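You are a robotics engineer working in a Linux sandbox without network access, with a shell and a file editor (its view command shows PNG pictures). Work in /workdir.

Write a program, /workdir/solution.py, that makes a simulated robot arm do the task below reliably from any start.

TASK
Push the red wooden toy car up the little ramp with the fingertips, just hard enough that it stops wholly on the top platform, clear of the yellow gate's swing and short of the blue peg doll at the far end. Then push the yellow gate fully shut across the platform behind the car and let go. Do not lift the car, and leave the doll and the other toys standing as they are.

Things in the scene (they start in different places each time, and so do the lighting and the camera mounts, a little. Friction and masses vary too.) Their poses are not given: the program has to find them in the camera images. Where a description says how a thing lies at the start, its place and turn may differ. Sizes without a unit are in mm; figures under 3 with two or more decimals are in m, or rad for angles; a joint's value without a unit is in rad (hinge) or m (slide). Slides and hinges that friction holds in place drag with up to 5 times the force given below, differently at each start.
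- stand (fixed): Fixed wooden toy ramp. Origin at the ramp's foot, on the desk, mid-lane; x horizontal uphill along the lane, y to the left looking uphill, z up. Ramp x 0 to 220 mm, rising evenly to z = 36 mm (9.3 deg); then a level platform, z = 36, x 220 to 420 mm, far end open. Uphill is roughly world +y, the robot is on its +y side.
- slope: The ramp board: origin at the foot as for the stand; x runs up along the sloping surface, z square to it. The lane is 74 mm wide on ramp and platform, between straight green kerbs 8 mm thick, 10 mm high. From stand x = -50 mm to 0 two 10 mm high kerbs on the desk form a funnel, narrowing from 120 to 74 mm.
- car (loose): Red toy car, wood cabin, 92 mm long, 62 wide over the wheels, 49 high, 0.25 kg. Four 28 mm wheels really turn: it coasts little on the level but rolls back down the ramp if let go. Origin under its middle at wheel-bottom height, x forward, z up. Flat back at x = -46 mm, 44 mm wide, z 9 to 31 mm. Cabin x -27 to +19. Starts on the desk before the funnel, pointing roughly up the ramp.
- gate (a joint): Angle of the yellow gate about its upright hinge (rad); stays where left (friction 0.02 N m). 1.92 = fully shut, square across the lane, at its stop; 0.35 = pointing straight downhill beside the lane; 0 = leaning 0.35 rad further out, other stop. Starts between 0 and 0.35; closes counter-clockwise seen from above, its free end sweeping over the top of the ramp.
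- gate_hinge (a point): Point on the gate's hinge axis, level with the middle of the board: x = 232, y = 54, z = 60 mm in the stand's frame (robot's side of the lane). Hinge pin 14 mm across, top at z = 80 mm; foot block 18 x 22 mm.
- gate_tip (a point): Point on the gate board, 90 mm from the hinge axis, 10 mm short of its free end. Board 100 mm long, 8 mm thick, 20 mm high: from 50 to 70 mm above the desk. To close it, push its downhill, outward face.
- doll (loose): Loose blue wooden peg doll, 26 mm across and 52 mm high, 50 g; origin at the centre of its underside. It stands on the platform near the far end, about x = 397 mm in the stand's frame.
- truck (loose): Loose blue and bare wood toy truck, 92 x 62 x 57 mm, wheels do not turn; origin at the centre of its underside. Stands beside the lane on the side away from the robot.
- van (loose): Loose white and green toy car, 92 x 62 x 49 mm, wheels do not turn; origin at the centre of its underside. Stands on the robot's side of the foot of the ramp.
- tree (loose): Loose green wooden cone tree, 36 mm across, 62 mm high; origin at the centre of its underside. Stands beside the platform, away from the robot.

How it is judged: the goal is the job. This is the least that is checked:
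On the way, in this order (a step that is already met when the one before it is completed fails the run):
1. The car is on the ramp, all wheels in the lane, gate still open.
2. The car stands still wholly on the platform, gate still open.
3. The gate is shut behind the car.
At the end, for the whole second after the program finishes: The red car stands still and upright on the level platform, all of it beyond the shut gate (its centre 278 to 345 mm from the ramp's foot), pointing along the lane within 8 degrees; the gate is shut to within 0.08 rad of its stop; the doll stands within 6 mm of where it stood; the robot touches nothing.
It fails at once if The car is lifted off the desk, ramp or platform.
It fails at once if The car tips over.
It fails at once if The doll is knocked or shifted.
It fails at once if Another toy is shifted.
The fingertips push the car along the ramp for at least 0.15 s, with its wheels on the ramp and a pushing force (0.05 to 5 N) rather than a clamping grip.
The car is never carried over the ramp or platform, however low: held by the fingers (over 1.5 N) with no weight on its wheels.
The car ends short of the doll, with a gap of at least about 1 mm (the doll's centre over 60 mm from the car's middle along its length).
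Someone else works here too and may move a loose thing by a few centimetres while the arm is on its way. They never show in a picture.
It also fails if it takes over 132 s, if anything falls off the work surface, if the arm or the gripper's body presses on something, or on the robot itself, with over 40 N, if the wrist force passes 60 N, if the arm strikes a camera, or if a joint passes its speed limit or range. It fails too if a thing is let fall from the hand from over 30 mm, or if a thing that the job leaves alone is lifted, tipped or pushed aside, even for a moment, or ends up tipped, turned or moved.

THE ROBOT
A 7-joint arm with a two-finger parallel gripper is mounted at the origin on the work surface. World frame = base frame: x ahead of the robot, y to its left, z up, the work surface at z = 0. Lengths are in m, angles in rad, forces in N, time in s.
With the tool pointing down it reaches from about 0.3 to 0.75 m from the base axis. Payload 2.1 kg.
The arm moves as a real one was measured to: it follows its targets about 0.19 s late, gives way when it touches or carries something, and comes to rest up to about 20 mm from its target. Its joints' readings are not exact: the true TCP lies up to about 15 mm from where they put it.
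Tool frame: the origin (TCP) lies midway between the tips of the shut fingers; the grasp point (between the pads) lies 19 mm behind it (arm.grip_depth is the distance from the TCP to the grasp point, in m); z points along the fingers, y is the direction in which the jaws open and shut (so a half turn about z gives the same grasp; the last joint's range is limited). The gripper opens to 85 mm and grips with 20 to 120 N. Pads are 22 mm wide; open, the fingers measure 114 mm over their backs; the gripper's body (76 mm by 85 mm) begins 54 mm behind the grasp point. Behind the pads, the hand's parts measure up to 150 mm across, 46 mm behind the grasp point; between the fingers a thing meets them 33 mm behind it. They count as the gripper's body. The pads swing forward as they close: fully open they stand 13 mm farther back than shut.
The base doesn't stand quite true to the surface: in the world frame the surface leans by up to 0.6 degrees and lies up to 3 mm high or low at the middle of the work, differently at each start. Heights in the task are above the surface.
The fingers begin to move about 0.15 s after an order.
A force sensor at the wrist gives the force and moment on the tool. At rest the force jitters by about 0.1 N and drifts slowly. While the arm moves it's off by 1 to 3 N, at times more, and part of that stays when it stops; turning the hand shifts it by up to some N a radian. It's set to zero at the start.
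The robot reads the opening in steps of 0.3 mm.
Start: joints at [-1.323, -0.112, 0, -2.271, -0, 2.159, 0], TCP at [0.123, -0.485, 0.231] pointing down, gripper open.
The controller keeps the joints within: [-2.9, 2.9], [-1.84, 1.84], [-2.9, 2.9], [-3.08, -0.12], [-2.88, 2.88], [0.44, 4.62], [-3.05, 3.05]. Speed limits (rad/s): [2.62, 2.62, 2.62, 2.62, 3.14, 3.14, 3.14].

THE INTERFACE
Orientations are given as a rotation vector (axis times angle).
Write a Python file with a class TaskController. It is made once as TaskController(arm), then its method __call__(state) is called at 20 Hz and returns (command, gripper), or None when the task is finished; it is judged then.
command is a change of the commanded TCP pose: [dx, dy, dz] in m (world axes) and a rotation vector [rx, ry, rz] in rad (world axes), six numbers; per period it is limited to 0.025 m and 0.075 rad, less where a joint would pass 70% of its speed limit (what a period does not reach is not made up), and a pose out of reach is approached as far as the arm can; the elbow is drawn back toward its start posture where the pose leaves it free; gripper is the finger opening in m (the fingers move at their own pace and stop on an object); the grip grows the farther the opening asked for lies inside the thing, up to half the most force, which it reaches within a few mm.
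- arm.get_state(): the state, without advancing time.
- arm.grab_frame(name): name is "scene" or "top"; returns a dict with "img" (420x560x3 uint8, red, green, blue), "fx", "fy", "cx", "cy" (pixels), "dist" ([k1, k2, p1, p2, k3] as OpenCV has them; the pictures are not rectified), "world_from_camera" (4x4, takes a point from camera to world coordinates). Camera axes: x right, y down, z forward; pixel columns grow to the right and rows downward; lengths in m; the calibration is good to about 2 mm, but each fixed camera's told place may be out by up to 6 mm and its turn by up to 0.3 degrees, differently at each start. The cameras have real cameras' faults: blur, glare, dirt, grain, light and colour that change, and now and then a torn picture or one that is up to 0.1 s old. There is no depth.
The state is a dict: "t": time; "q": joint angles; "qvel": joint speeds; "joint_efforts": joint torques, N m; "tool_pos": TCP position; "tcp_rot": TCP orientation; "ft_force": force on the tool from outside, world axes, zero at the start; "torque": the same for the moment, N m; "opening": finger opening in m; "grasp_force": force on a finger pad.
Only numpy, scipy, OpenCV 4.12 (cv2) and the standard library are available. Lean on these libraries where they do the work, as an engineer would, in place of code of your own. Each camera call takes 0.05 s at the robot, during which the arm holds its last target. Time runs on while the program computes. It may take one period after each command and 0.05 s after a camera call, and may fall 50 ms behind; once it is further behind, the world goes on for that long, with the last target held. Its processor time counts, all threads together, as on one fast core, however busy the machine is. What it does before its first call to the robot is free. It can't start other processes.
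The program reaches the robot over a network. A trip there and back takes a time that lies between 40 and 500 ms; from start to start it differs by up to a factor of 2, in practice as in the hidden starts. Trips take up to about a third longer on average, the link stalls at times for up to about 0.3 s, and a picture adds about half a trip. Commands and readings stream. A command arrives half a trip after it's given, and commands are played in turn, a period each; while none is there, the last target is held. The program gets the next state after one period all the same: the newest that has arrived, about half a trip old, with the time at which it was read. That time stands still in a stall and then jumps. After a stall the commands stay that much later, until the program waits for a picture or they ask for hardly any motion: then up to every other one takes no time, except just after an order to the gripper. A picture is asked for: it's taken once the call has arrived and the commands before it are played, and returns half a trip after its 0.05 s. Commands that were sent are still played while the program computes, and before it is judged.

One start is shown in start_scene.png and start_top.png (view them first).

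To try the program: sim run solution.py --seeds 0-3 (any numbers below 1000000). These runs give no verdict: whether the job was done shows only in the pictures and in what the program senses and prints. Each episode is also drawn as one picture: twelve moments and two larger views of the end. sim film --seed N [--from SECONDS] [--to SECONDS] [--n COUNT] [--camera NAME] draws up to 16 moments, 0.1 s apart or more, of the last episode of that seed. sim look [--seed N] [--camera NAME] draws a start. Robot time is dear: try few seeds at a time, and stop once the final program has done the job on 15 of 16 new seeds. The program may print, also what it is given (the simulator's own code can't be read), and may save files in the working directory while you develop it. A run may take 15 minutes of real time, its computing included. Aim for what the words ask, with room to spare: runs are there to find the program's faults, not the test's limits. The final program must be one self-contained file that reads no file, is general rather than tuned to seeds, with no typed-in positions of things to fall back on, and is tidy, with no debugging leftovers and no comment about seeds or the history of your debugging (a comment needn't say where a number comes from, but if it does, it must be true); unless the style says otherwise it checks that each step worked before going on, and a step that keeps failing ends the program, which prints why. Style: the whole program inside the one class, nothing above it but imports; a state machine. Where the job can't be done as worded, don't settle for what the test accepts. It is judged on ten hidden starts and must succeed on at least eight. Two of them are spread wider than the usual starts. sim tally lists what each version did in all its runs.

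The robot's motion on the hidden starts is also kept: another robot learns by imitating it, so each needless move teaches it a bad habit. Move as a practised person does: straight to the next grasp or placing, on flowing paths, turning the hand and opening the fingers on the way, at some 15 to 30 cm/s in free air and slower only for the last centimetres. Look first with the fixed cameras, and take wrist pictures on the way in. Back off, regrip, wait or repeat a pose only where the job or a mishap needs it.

View /workdir/start_scene.png

View /workdir/start_top.png

```bash
cd /workdir; ls -la; sim --help; sim run --help; sim look --help; sim film --help; nproc; python3 -V
```

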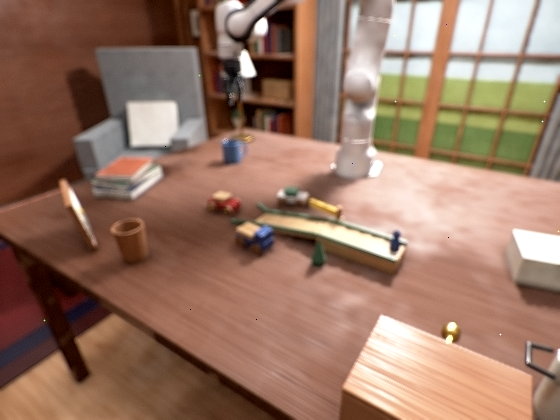

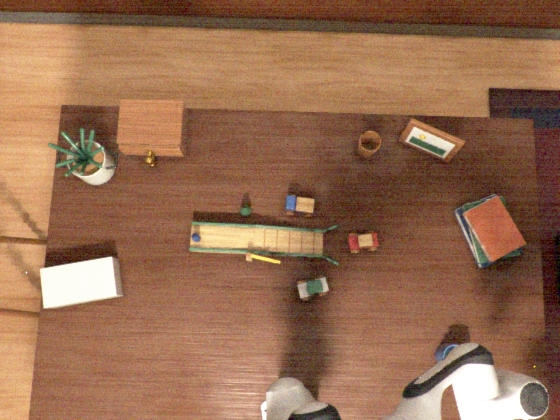

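```text
total 756
drwxr-xr-x  3 agent agent   4096 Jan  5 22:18 .
drwxr-xr-x 23 root  root    4096 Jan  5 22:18 ..
drwxr-xr-x  2 agent agent   4096 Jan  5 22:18 pics
-rw-r--r--  1 agent agent 328824 Jan  1  1970 start_scene.png
-rw-r--r--  1 agent agent 429656 Jan  1  1970 start_top.png
usage: sim [-h] {run,look,film,tally} ...

positional arguments:
  {run,look,film,tally}

options:
  -h, --help            show this help message and exit
usage: sim run [-h] [--seeds SEEDS] [--film] program

positional arguments:
  program

options:
  -h, --help     show this help message and exit
  --seeds SEEDS
  --film
usage: sim look [-h] [--seed SEED] [--camera CAMERA]

options:
  -h, --help       show this help message and exit
  --seed SEED
  --camera CAMERA
usage: sim film [-h] [--seed SEED] [--from START] [--to STOP] [--n N]
                [--camera CAMERA]

options:
  -h, --help       show this help message and exit
  --seed SEED
  --from START
  --to STOP
  --n N
  --camera CAMERA
4
Python 3.13.15
```

```bash
cd /workdir; mkdir -p data; cat > probe.py <<'E'
import numpy as np, pickle, time, os
class TaskController:
    def __init__(s, arm):
        s.arm=arm
    def __call__(s, st):
        fr=[]
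        for i in range(3):
            for n in ("top","scene"):
                f=s.arm.grab_frame(n); f['name']=n; f['t']=s.arm.get_state()['t']; fr.append(f)
        tag="%08x"%(hash(fr[0]['world_from_camera'].tobytes())&0xffffffff)
        print(tag,[f['t'] for f in fr]); print(st)
        for f in fr[:2]: print({k:v for k,v in f.items() if k!='img'})
        print([a for a in dir(s.arm)  if a[0]!='_'])
        pickle.dump((st,fr),open('data/p_%d.pkl'%time.time_ns(),'wb'))
        return None
E
time sim run probe.py --seeds 0-1; ls data pics
```

```text
seed 0: ran (5.55 s)
  peaks (forces smoothed over 0.04 s; joint_speed as a share of its limit): {'wrist_N': 0.04, 'joint_speed': 0.0}
  printed:
    b0a65cb2 [0.5, 1.2667, 1.9083, 2.6583, 3.25, 4.025]
    {'t': 0.0, 'q': array([-1.32300739e+00, -1.06316696e-01,  1.40570067e-05, -2.27013763e+00,
           -2.50541382e-07,  2.15936362e+00,  1.37679987e-05]), 'qvel': array([-1.04719512e-03, -4.51797977e-05, -8.55721501e-04, -1.61801370e-04,
            1.57937418e-04,  1.70570209e-03,  8.57442300e-04]), 'joint_efforts': array([ -0.03539996, -27.53672811,  -0.12810743,  23.18622875,
             0.6591516 ,   2.48489485,  -0.07179395]), 'tool_pos': array([ 0.12258587, -0.48452441,  0.22898764]), 'tcp_rot': array([-2.47677164,  1.92820853,  0.00552159]), 'ft_force': array([0., 0., 0.]), 'torque': array([-0.00143797, -0.00093013, -0.00216293]), 'grasp_force': 0.0, 'opening': 0.085374}
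    {'fx': 532.7, 'fy': 532.7, 'cx': 292.79999999999995, 'cy': 218.60000000000002, 'dist': array([-0.0148,  0.    ,  0.    ,  0.    ,  0.    ]), 'world_from_camera': array([[ 0.01090047, -0.98350315,  0.18056227,  0.25451058],
           [-0.99993222, -0.00998239,  0.00599247,  0.01407216],
           [-0.00409117, -0.18061535, -0.9835453 ,  1.69788255],
           [ 0.        ,  0.        ,  0.        ,  1.        ]]), 'name': 'top', 't': 0.5}
    {'fx': 338.82625, 'fy': 338.3625, 'cx': 286.79749999999996, 'cy': 213.6475, 'dist': array([0., 0., 0., 0., 0.]), 'world_from_camera': array([[-0.54054547,  0.4124426 , -0.73328146,  1.19706095],
           [ 0.84121581,  0.27833358, -0.46355839,  0.43047753],
           [ 0.01290563, -0.86742234, -0.49740519,  0.50077482],
           [ 0.        ,  0.        ,  0.        ,  1.        ]]), 'name': 'scene', 't': 1.2667}
    ['PlanningError', 'get_state', 'grab_frame', 'grip_depth']
seed 1: ran (4.98 s)
  peaks (forces smoothed over 0.04 s; joint_speed as a share of its limit): {'wrist_N': 0.09, 'joint_speed': 0.0}
  printed:
    2df112de [0.4167, 1.025, 1.6083, 2.2, 2.875, 3.4833]
    {'t': 0.0, 'q': array([-1.32299849e+00, -1.06316079e-01,  1.68436525e-06, -2.27014704e+00,
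            2.44959162e-06,  2.15938533e+00, -3.70026566e-06]), 'qvel': array([-0.00092139,  0.00065719,  0.00108135,  0.0008484 ,  0.00019074,
            0.00103721,  0.00051509]), 'joint_efforts': array([  0.22059306, -27.63085459,   0.1525668 ,  23.15559879,
             0.66527219,   2.47819461,  -0.0719173 ]), 'tool_pos': array([ 0.12258533, -0.48452662,  0.22898497]), 'tcp_rot': array([-2.4767872 ,  1.92819565,  0.00550364]), 'ft_force': array([0., 0., 0.]), 'torque': array([ 0.0021344 , -0.00488341,  0.00144481]), 'grasp_force': 0.0, 'opening': 0.085374}
    {'fx': 532.7, 'fy': 532.7, 'cx': 292.79999999999995, 'cy': 218.60000000000002, 'dist': array([-0.0148,  0.    ,  0.    ,  0.    ,  0.    ]), 'world_from_camera': array([[ 0.01426812, -0.98408942,  0.17710007,  0.26746993],
           [-0.99972571, -0.01732993, -0.01575374,  0.04511723],
           [ 0.01857222, -0.17682672, -0.98406676,  1.67941518],
           [ 0.        ,  0.        ,  0.        ,  1.        ]]), 'name': 'top', 't': 0.4167}
    {'fx': 338.82625, 'fy': 338.3625, 'cx': 286.79749999999996, 'cy': 213.6475, 'dist': array([0., 0., 0., 0., 0.]), 'world_from_camera': array([[-0.57234163,  0.42375999, -0.70203457,  1.18521213],
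           [ 0.81989546,  0.28109171, -0.49875733,  0.45427766],
           [-0.0140173 , -0.86105454, -0.50831938,  0.49085967],
           [ 0.        ,  0.        ,  0.        ,  1.        ]]), 'name': 'scene', 't': 1.025}
    ['PlanningError', 'get_state', 'grab_frame', 'grip_depth']
2 run
data:
p_1799187790796240697.pkl
p_1799187791437854649.pkl

pics:

real	0m16.265s
user	0m0.028s
sys	0m0.007s
```

```bash
cd /workdir; sed -i 's/range(3)/range(2)/; /print(/d' probe.py; sed -i '/for f in fr\[:2\]/d' probe.py; for s in 2 3 4 5 6 7 8 9 10 11; do sim run probe.py --seeds $s | head -1; done; ls data; cat > mont.py <<'E'
import pickle,glob,cv2,numpy as np
fs=sorted(glob.glob('data/p_*.pkl'))
T=[];S=[]
for f in fs:
    st,fr=pickle.load(open(f,'rb'))
    T.append(cv2.resize(fr[0]['img'][160:330,150:430,::-1],None,fx=2,fy=2,interpolation=cv2.INTER_CUBIC))
    S.append(cv2.resize(fr[1]['img'][140:310,170:450,::-1],None,fx=2,fy=2,interpolation=cv2.INTER_CUBIC))
for n,L in(('T',T),('S',S)):
    cv2.imwrite(n+'.png',np.vstack([np.hstack(L[i:i+3]) for i in range(0,12,3)]))
st,fr=pickle.load(open(fs[0],'rb'))
cv2.imwrite('z.png',np.vstack([cv2.resize(fr[0]['img'][180:310,170:410,::-1],None,fx=6,fy=6,interpolation=cv2.INTER_CUBIC),cv2.resize(fr[1]['img'][170:300,190:430,::-1],None,fx=6,fy=6,interpolation=cv2.INTER_CUBIC)]))
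E
python3 mont.py; ls pics; sim tally
```

View /workdir/T.png

View /workdir/S.png

View /workdir/z.png

```text
seed 2: ran (4.24 s)
seed 3: ran (4.4 s)
seed 4: ran (4.39 s)
seed 5: ran (3.55 s)
seed 6: ran (3.63 s)
seed 7: ran (3.62 s)
seed 8: ran (3.85 s)
seed 9: ran (4.48 s)
seed 10: ran (4.23 s)
seed 11: ran (3.8 s)
p_1799187790796240697.pkl
p_1799187791437854649.pkl
p_1799187813510365318.pkl
p_1799187823853041661.pkl
p_1799187834623051270.pkl
p_1799187845652166905.pkl
p_1799187854291067597.pkl
p_1799187863923152487.pkl
p_1799187875663120857.pkl
p_1799187888027964813.pkl
p_1799187899071929885.pkl
p_1799187909695608013.pkl
version 1, probe.py: 2 runs, on seeds 0-1; peak wrist force 0 N, highest fall 0 mm, largest shift of a thing to be left alone 0 mm
version 2, probe.py: 10 runs, on seeds 2-11; peak wrist force 0 N, highest fall 0 mm, largest shift of a thing to be left alone 0 mm
The program as it stands hasn't run.
```

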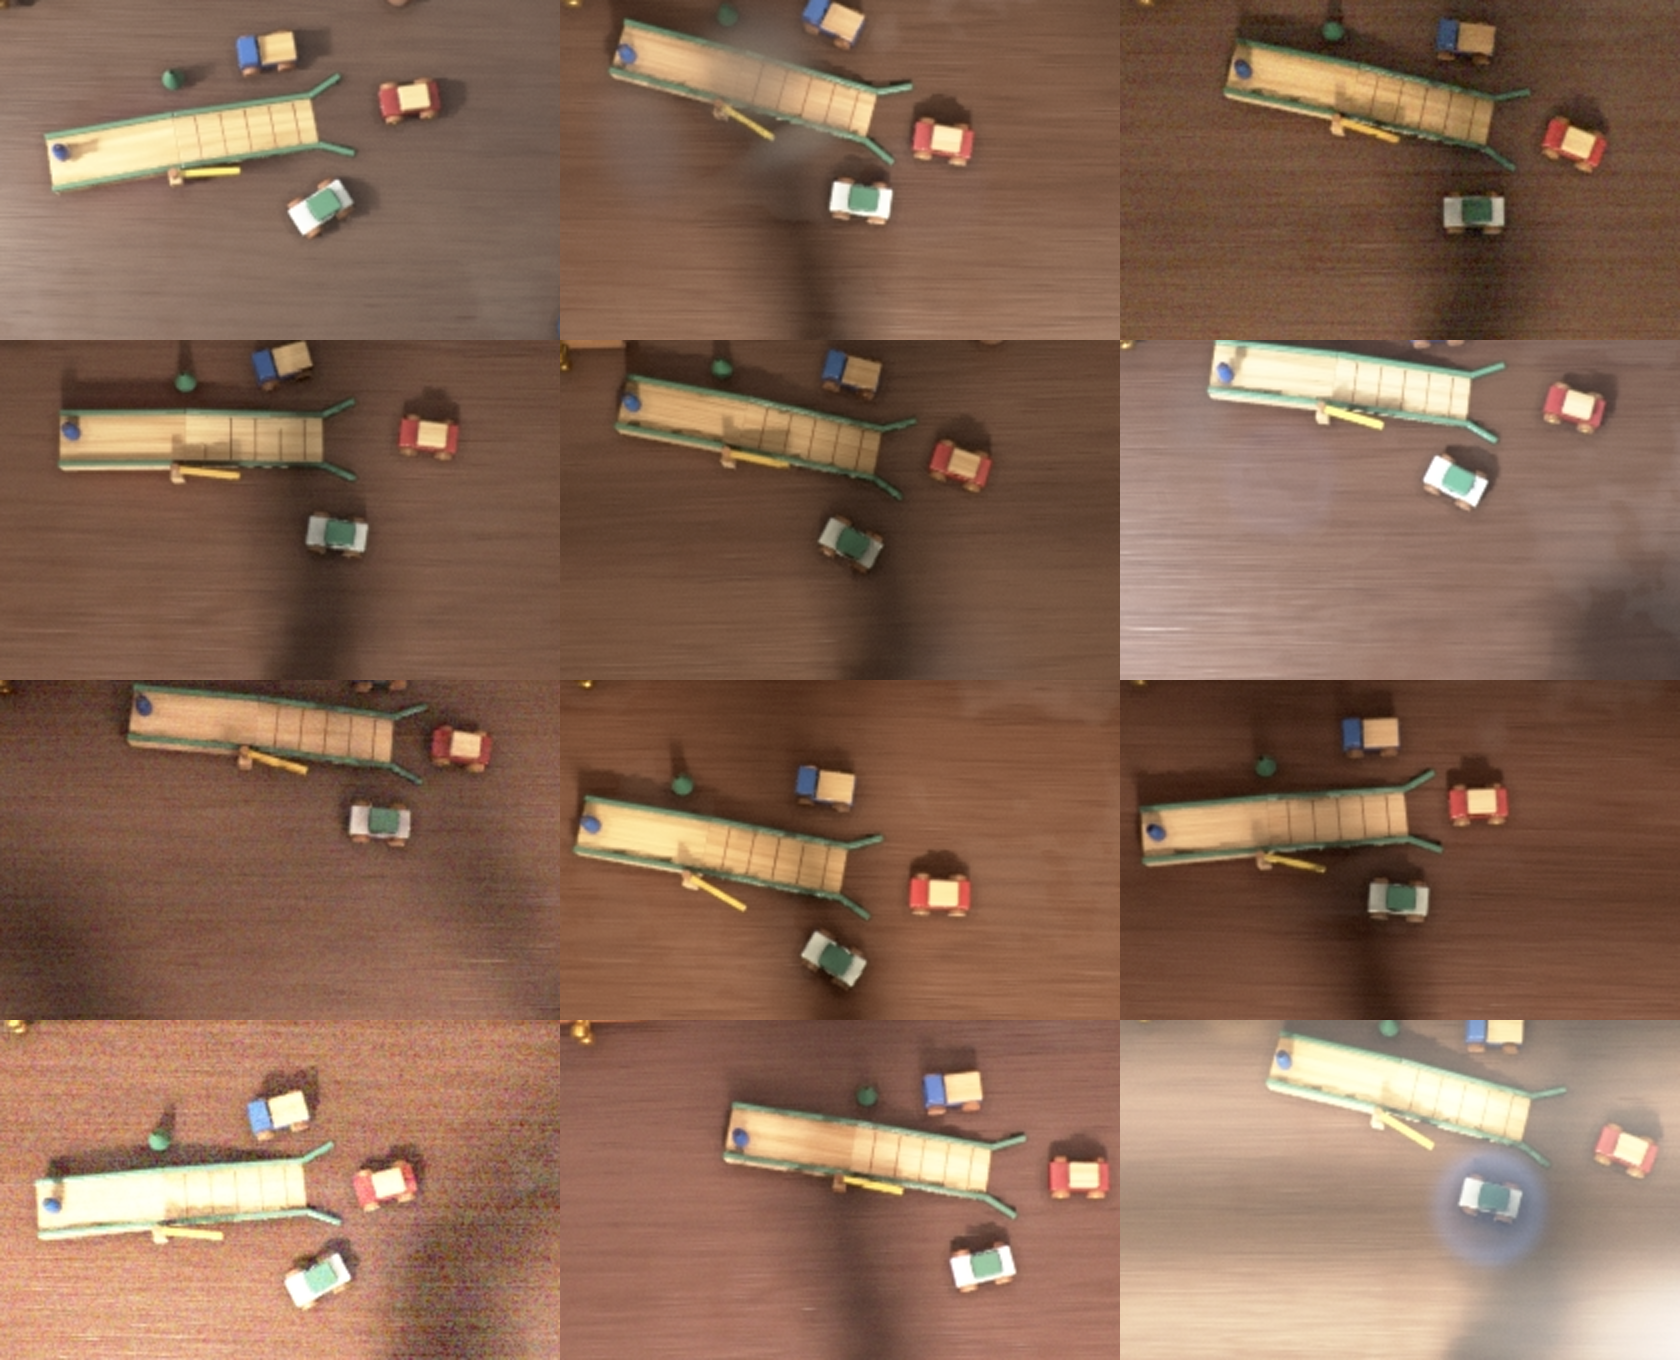

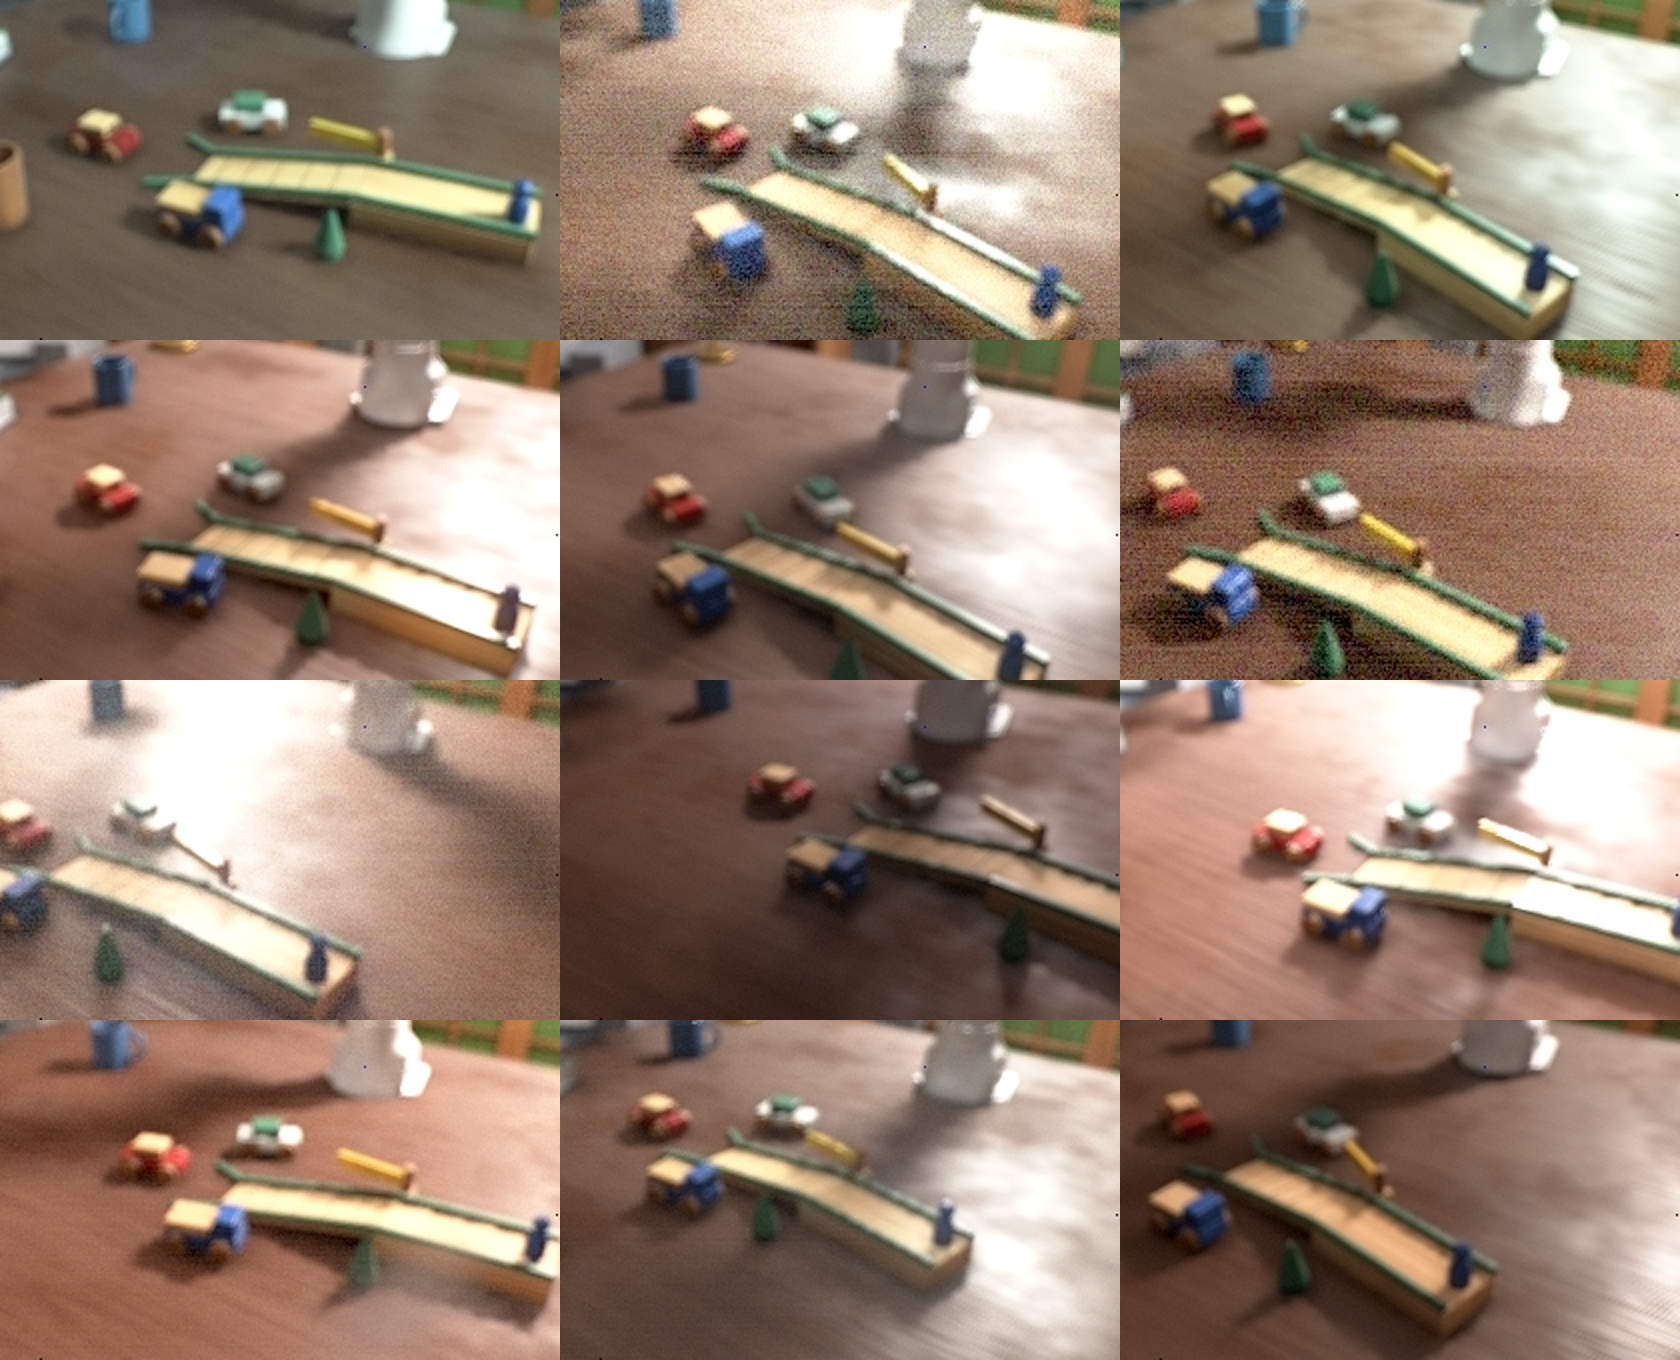

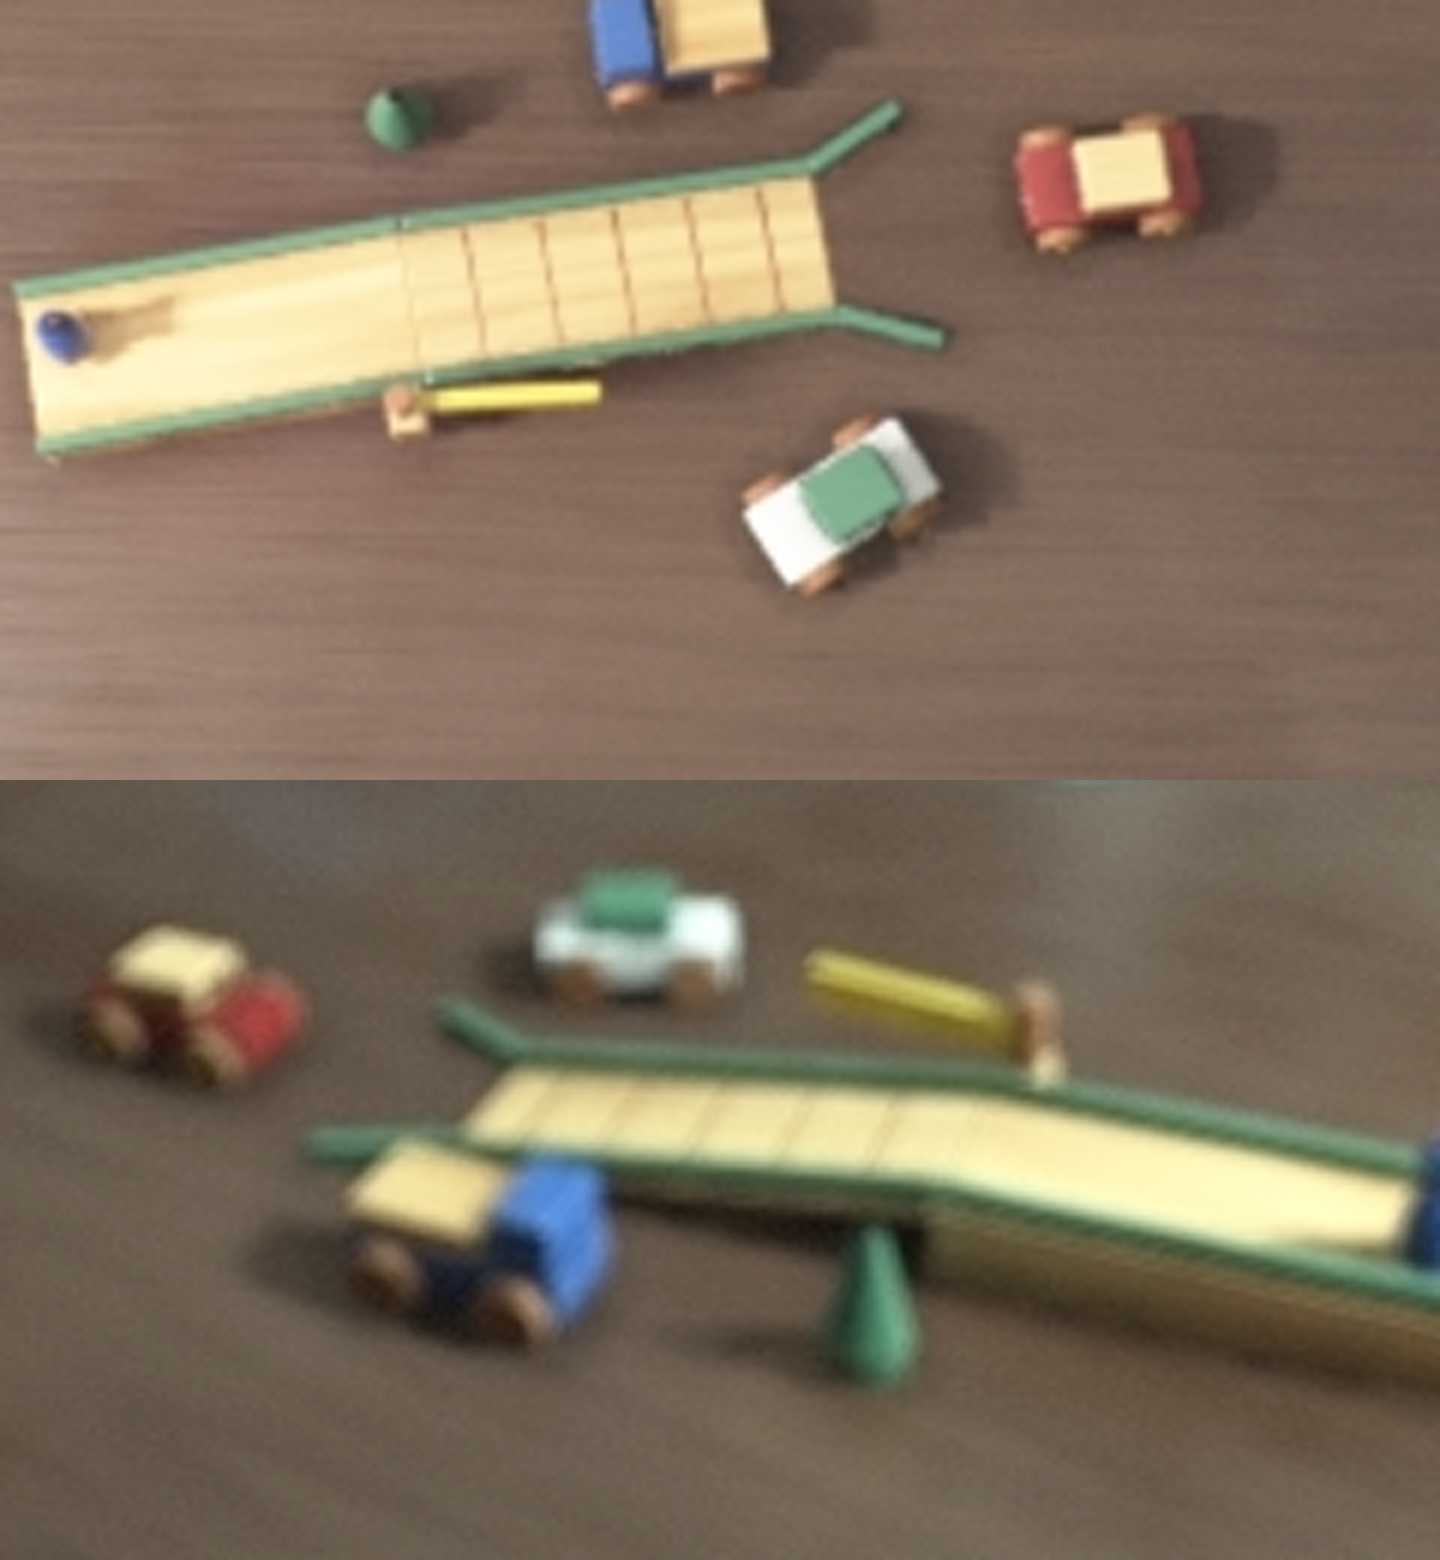

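```bash
cd /workdir; cat > vis.py <<'E'
import cv2
import numpy as np
from scipy.optimize import least_squares
from scipy.spatial.transform import Rotation

class Vis:
    SUB = 4
    @staticmethod
    def pose(x, y, yaw, z=0.0):
        T = np.eye(4)
        c, s = np.cos(yaw), np.sin(yaw)
        T[:2, :2] = [[c, -s], [s, c]]
        T[:3, 3] = x, y, z
        return T
    @staticmethod
    def apply(T, p):
        return np.asarray(p, float) @ T[:3, :3].T + T[:3, 3]
    @staticmethod
    def box(x0, x1, y0, y1, z0, z1):
        return np.array([(x, y, z) for x in (x0, x1) for y in (y0, y1) for z in (z0, z1)], float)
    def placed(self, T, parts):
        return [(n, self.apply(T, p)) for n, p in parts]
    def stand_parts(self):
        def strip(x0, x1, y0, y1, z0, z1):
            p = self.box(x0, x1, y0, y1, z0, z1)
            p[:, 2] += np.interp(p[:, 0], (0, 220), (0, 36))
            return p
        def kerbs(s):
            out = []
            for name, z0 in (("kerb side", 0), ("kerb", 10)):
                out.append((name, np.array([(x, s * y, z) for x, y in ((0, 37), (3, 44.5), (-50, 60), (-47, 67.5)) for z in (z0, 10)], float)))
                out += [(name, strip(a, b, s * 37, s * 45, z0, 10)) for a, b in ((0, 220), (220, 420))]
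            return out
        return [("base", self.box(220, 420, -45, 45, 0, 36)), ("ramp", strip(0, 220, -37, 37, 0, 0)), ("platform", strip(220, 420, -37, 37, 0, 0))] + kerbs(1) + kerbs(-1)
    def gate_parts(self, a):
        T = self.pose(232, 54, np.pi + a - 0.35)
        return [("foot", self.box(223, 241, 45, 65, 0, 46)), ("gate side", self.apply(T, self.box(0, 100, -4, 4, 50, 70))), ("gate", self.apply(T, self.box(0, 100, -4, 4, 70, 70))), ("pin", self.box(226, 238, 48, 60, 46, 80))]
    def car_parts(self, ax=30, cw=19, wi=23, bw=22, bl=46):
        ring = np.linspace(0, 2 * np.pi, 10, endpoint=False)
        def wheels(s):
            return [("wheel", np.array([(x + 14 * np.cos(a), s * y, 14 + 14 * np.sin(a)) for a in ring for y in (wi, 31)])) for x in (-ax, ax)]
        return wheels(-1) + [("body side", self.box(-bl, bl, -bw, bw, 9, 31))] + wheels(1) + [("body", self.box(-bl, bl, -bw, bw, 31, 31)), ("cabin side", self.box(-27, 19, -cw, cw, 31, 49)), ("cabin", self.box(-27, 19, -cw, cw, 49, 49))]
    def view(self, f):
        W = np.array(f["world_from_camera"], float); W[:3, 3] *= 1000
        return {"img": f["img"], "T": np.linalg.inv(W), "K": np.array([[f["fx"], 0, f["cx"]], [0, f["fy"], f["cy"]], [0, 0, 1.]]), "dist": np.asarray(f["dist"], float)}
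    def project(self, v, p):
        return cv2.projectPoints(self.apply(v["T"], p).reshape(-1, 3), np.zeros(3), np.zeros(3), v["K"], v["dist"])[0][:, 0]
    def cover(self, v, parts, roi, blur):
        x0, y0, x1, y1 = roi
        names = list(dict.fromkeys(n for n, _ in parts))
        px = self.project(v, np.vstack([p for _, p in parts]))
        px = np.round(((px - (x0, y0) + 0.5) * self.SUB - 0.5) * 16).astype(np.int32)
        lab = np.zeros(((y1 - y0) * self.SUB, (x1 - x0) * self.SUB), np.uint8)
        i = 0
        for n, p in parts:
            cv2.fillConvexPoly(lab, cv2.convexHull(px[i:i + len(p)]), names.index(n) + 1, cv2.LINE_8, 4)
            i += len(p)
        out = [cv2.GaussianBlur(cv2.resize(cv2.compare(lab, k + 1, cv2.CMP_EQ), (x1 - x0, y1 - y0), interpolation=cv2.INTER_AREA).astype(np.float32), (0, 0), blur) for k in range(len(names))]
        return np.dstack(out) / 255
    def matcher(self, v, parts, blur, margin=4):
        px = self.project(v, np.vstack([p for _, p in parts]))
        h, w = v["img"].shape[:2]
        x0, y0 = np.clip(px.min(0) - margin - 2, 0, (w - 2, h - 2)).astype(int)
        x1, y1 = np.clip(px.max(0) + margin + 3, (x0+2,y0+2), (w, h)).astype(int)
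        roi = x0, y0, x1, y1
        m = cv2.dilate((self.cover(v, parts, roi, blur).sum(2) > 0.5).astype(np.uint8), cv2.getStructuringElement(cv2.MORPH_ELLIPSE, (2 * margin + 1,) * 2)) > 0
        seen = cv2.cvtColor(v["img"][y0:y1, x0:x1], cv2.COLOR_RGB2YCrCb)[m] * np.array([1., 2.5, 2.5])
        r, c = np.nonzero(m)
        ground = np.c_[np.ones(len(r)), r / m.shape[0] - .5, c / m.shape[1] - .5]
        def rest(A):
            return (seen - A @ np.linalg.solve(A.T @ A + 1e-3 * np.eye(A.shape[1]), A.T @ seen)).ravel()
        total = np.linalg.norm(rest(ground))
        return lambda parts: rest(np.c_[ground, self.cover(v, parts, roi, blur)[m]]) / total
    def fit(self, v, model, p, step, blur=0.8, rounds=2):
        p = np.array(p, float); step = np.array(step, float)
        for _ in range(rounds):
            res = self.matcher(v, model(p), blur)
            f = lambda u: res(model(p + u * step))
            jac = lambda u: np.array([(f(u + e) - f(u - e)) / 2 for e in np.eye(len(p))]).T
            s = least_squares(f, np.zeros(len(p)), jac, x_scale=4, max_nfev=6, ftol=2e-3)
            p = p + s.x * step
        return p, 1 - 2 * s.cost
    PAINT = {"kerb": (90, 140, 95), "ramp": (225, 185, 125), "platform": (225, 185, 125), "body": (175, 50, 50), "cabin": (235, 195, 140), "wheel": (170, 110, 70)}
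    def search(self, v, parts, T, xr, yr, z, yaws, cell=3.0):
        pts = np.vstack([p for _, p in parts])
        best = (-1, None)
        reach = np.array([self.apply(self.pose(0, 0, a), pts)[:, :2] for a in yaws]).reshape(-1, 2)
        lo, hi = reach.min(0) - 12, reach.max(0) + 12
        gx, gy = np.meshgrid(np.arange(xr[0] + lo[0], xr[1] + hi[0], cell), np.arange(yr[0] + lo[1], yr[1] + hi[1], cell))
        px = self.project(v, self.apply(T, np.dstack([gx, gy, np.full_like(gx, z)]))).reshape(*gx.shape, 2).astype(np.float32)
        def feat(img):
            f = cv2.cvtColor(img, cv2.COLOR_RGB2YCrCb).astype(np.float32) * np.float32([0.25, 1, 0.6])
            return cv2.GaussianBlur(f, (0, 0), 0.8) - cv2.GaussianBlur(f, (0, 0), 5)
        plan = feat(cv2.remap(v["img"], px, None, cv2.INTER_LINEAR, borderMode=cv2.BORDER_REPLICATE))
        w, h = ((hi - lo) / cell).astype(int)
        for a in yaws:
            t = np.full((h, w, 3), (125, 90, 72), np.uint8)
            for n, p in self.placed(self.pose(0, 0, a), parts):
                if n in self.PAINT:
                    cv2.fillConvexPoly(t, cv2.convexHull(np.int32((p[:, :2] - lo) / cell * 16)), self.PAINT[n], cv2.LINE_8, 4)
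            _, s, _, at = cv2.minMaxLoc(cv2.matchTemplate(plan, feat(t), cv2.TM_CCOEFF_NORMED))
            if s > best[0]:
                best = s, np.array([xr[0] + at[0] * cell, yr[0] + at[1] * cell, a])
        return best
E
cat > t1.py <<'E'
from vis import *
import pickle,glob,time
cv2.setNumThreads(1)
V=Vis()
def draw(v,parts,c,sz=(130,75),k=3):
    c=V.project(v,[c])[0].astype(int); o=c-sz
    im=cv2.resize(cv2.getRectSubPix(v['img'],(2*sz[0]+1,2*sz[1]+1),tuple(map(float,c)))[:,:,::-1],None,fx=k,fy=k,interpolation=cv2.INTER_CUBIC)
    for n,p in parts:
        if 'side' in n: continue
        cv2.polylines(im,[cv2.convexHull(np.int32(((V.project(v,p)-o+.5)*k-.5)*16))],True,(255,255,0),1,cv2.LINE_AA,4)
    return im
if __name__=='__main__':
  ims=[];ims2=[]
  for f in sorted(glob.glob('data/p_*.pkl')):
    st,fr=pickle.load(open(f,'rb'))
    for j in (0,2):
        v=V.view(fr[j]); t=time.time()
        sp=V.stand_parts(); cp=V.car_parts()
        s,p0=V.search(v,sp,np.eye(4),(330,800),(-380,100),25,np.radians(np.arange(54,127,3)),4.)
        t1=time.time()
        p,q=V.fit(v,lambda p:V.placed(V.pose(*p),sp),p0,(1,1,.004))
        S=V.pose(*p);t2=time.time()
        s2,c0=V.search(v,cp,S,(-280,-30),(-120,120),35,np.radians(np.arange(-42,43,6)))
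        c,q2=V.fit(v,lambda p:V.placed(S@V.pose(*p),cp),c0,(1,1,.025));t3=time.time()
        w=V.view(fr[j+1])
        d,q3=V.fit(w,lambda d:V.placed(S@V.pose(d[0],d[1],d[2]),sp),(0,0,0),(1.5,1.5,.006),1.2,3)
        print(np.round([s,q,s2,q2,q3],2),np.round(p*[1,1,57.3],1),np.round((p-p0)*[1,1,57.3],1),np.round(c*[1,1,57.3],1),np.round(d*[1,1,57.3],1),np.round([t1-t,t2-t1,t3-t2,time.time()-t3],2))
    ims.append(draw(v,V.placed(S,sp+V.gate_parts(.35)+V.placed(V.pose(*c),cp)),V.apply(S,(110,0,0)),(110,45)))
    ims2.append(draw(w,V.placed(S@V.pose(*d),sp+V.gate_parts(.35)+V.placed(V.pose(*c),cp)),V.apply(S,(170,0,0)),(110,50)))
  for n,L in(('T',ims),('S',ims2)):
    cv2.imwrite(n+'.png',np.vstack([np.hstack(L[i:i+3]) for i in range(0,12,3)]))
E
export OMP_NUM_THREADS=1; python3 -c "import numpy as np; np.set_printoptions(suppress=True); exec(open('t1.py').read())"; sim look --camera xx
```

View /workdir/T.png

View /workdir/S.png

```text
[0.51 0.81 0.77 0.93 0.65] [566.9 -26.8 101.1] [4.9 1.2 2.1] [-151.4   -1.5   -2.1] [ -7.2 -13.5   0.5] [0.36 0.22 0.11 0.36]
[0.51 0.81 0.77 0.93 0.65] [566.9 -26.8 101.1] [4.9 1.2 2.1] [-151.4   -1.5   -2.1] [ -7.1 -13.6   0.5] [0.35 0.2  0.11 0.36]
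[0.47 0.71 0.83 0.95 0.5 ] [569.7 -16.5  75.7] [-0.3 -4.5  0.7] [-120.3   14.4    5.2] [-6.7  0.3  0.2] [0.32 0.25 0.1  0.49]
[0.47 0.71 0.83 0.95 0.48] [569.8 -16.5  75.8] [-0.2 -4.5  0.7] [-120.3   14.5    5.2] [-4.1  0.2  0.1] [0.3  0.21 0.1  0.42]
[0.5  0.7  0.82 0.95 0.64] [553.4 -81.4  78. ] [-4.6 -9.4  0. ] [-134.5   10.9  -10.7] [0.  0.1 0. ] [0.24 0.21 0.11 0.25]
[0.5  0.7  0.81 0.94 0.64] [553.5 -81.5  78. ] [-0.5 -1.5  0. ] [-134.3   11.1  -10.5] [0.6 0.8 0. ] [0.29 0.17 0.11 0.4 ]
[0.52 0.7  0.8  0.95 0.52] [576.  -41.4  91.4] [ 6.  -1.4  1.4] [-167.8    2.6   -8.3] [ 7.5 -4.7 -0.4] [0.3  0.14 0.08 0.47]
[0.49 0.7  0.83 0.95 0.52] [576.  -41.2  91.4] [ 6.  -1.2  1.4] [-168.1    2.4   -8.2] [ 7.  -4.9 -0.4] [0.28 0.17 0.09 0.45]
[0.49 0.64 0.79 0.95 0.65] [591.8 -40.9  77.6] [ 9.8 -0.9  2.6] [-128.7    1.1   -8.2] [-25.5   1.5  -0. ] [0.32 0.26 0.13 0.95]
[0.49 0.63 0.8  0.95 0.66] [591.3 -40.3  77.6] [ 9.3 -0.3  2.6] [-129.1    0.7   -8.1] [-26.    0.3   0.2] [0.31 0.26 0.11 0.87]
[0.49 0.76 0.8  0.95 0.67] [660.3 -88.5  83. ] [ 6.3 -4.5  1.9] [-170.     1.2  -11.2] [ 2.  -6.1  0.6] [0.34 0.22 0.09 0.68]
[0.5  0.76 0.79 0.95 0.67] [660.4 -88.6  83. ] [ 6.4 -4.6  2. ] [-169.8    1.5  -10.9] [ 2.5 -5.2  0.5] [0.34 0.23 0.12 0.59]
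[0.56 0.79 0.76 0.93 0.58] [ 680.6 -156.6   85.8] [ 2.6 -4.6  1.8] [-107.1    6.1   -3.6] [-1.6  1.8 -0. ] [0.33 0.21 0.12 0.44]
[0.57 0.8  0.73 0.93 0.57] [ 680.8 -156.6   85.9] [ 2.8 -4.6  1.9] [-107.1    6.4   -3.9] [-1.7  2.  -0.1] [0.35 0.2  0.12 0.4 ]
[0.6  0.78 0.84 0.95 0.74] [454.2  42.8  81.7] [ 0.2 -5.2  0.7] [-153.4   14.     7.2] [-28.9  -1.5   1.8] [0.28 0.18 0.1  0.78]
[0.61 0.78 0.84 0.95 0.74] [454.4  42.6  81.7] [ 0.4 -5.4  0.7] [-153.2   14.3    7.4] [-28.5  -1.9   1.9] [0.27 0.18 0.09 0.83]
[0.59 0.78 0.79 0.95 0.54] [540.   25.8  96.7] [ 2.  -2.2  0.7] [-115.8   -0.3   -3.2] [ 2.1 -4.7 -0.9] [0.32 0.16 0.12 0.36]
[0.58 0.77 0.79 0.95 0.54] [540.   25.9  96.7] [ 2.  -2.1  0.7] [-115.9   -0.2   -3.2] [ 2.6 -4.2 -1. ] [0.32 0.16 0.1  0.4 ]
[0.4  0.7  0.74 0.9  0.46] [507.8   9.1  96.4] [1.8 1.1 0.4] [-126.5   15.6    8.7] [ 2.7  2.1 -0.3] [0.34 0.2  0.12 0.31]
[0.42 0.71 0.77 0.92 0.46] [508.5   9.1  96.5] [2.5 1.1 0.5] [-126.3   16.7    8.5] [ 2.5  2.6 -0.4] [0.35 0.15 0.11 0.28]
[0.51 0.7  0.81 0.92 0.6 ] [ 507.7 -172.1   79.7] [ 5.7 -4.1  1.7] [-139.3   -5.2    7. ] [-0.7 -7.1 -0.2] [0.28 0.18 0.1  0.31]
[0.54 0.75 0.78 0.93 0.6 ] [ 507.7 -172.1   79.6] [ 5.7 -4.1  1.6] [-139.2   -5.2    7.1] [-0.7 -6.1 -0.3] [0.28 0.18 0.08 0.33]
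[0.44 0.71 0.83 0.94 0.74] [ 569.9 -151.5   76.7] [ 3.9 -7.5  1.7] [-163.3   18.1   -9.4] [  1.5 -13.5  -0.6] [0.3  0.2  0.1  0.51]
[0.44 0.72 0.82 0.94 0.74] [ 571.1 -151.2   76.7] [ 5.1 -7.2  1.7] [-163.5   19.6   -9.8] [  2.  -11.2  -0.8] [0.29 0.21 0.1  0.42]
refused: cameras: scene, top
```

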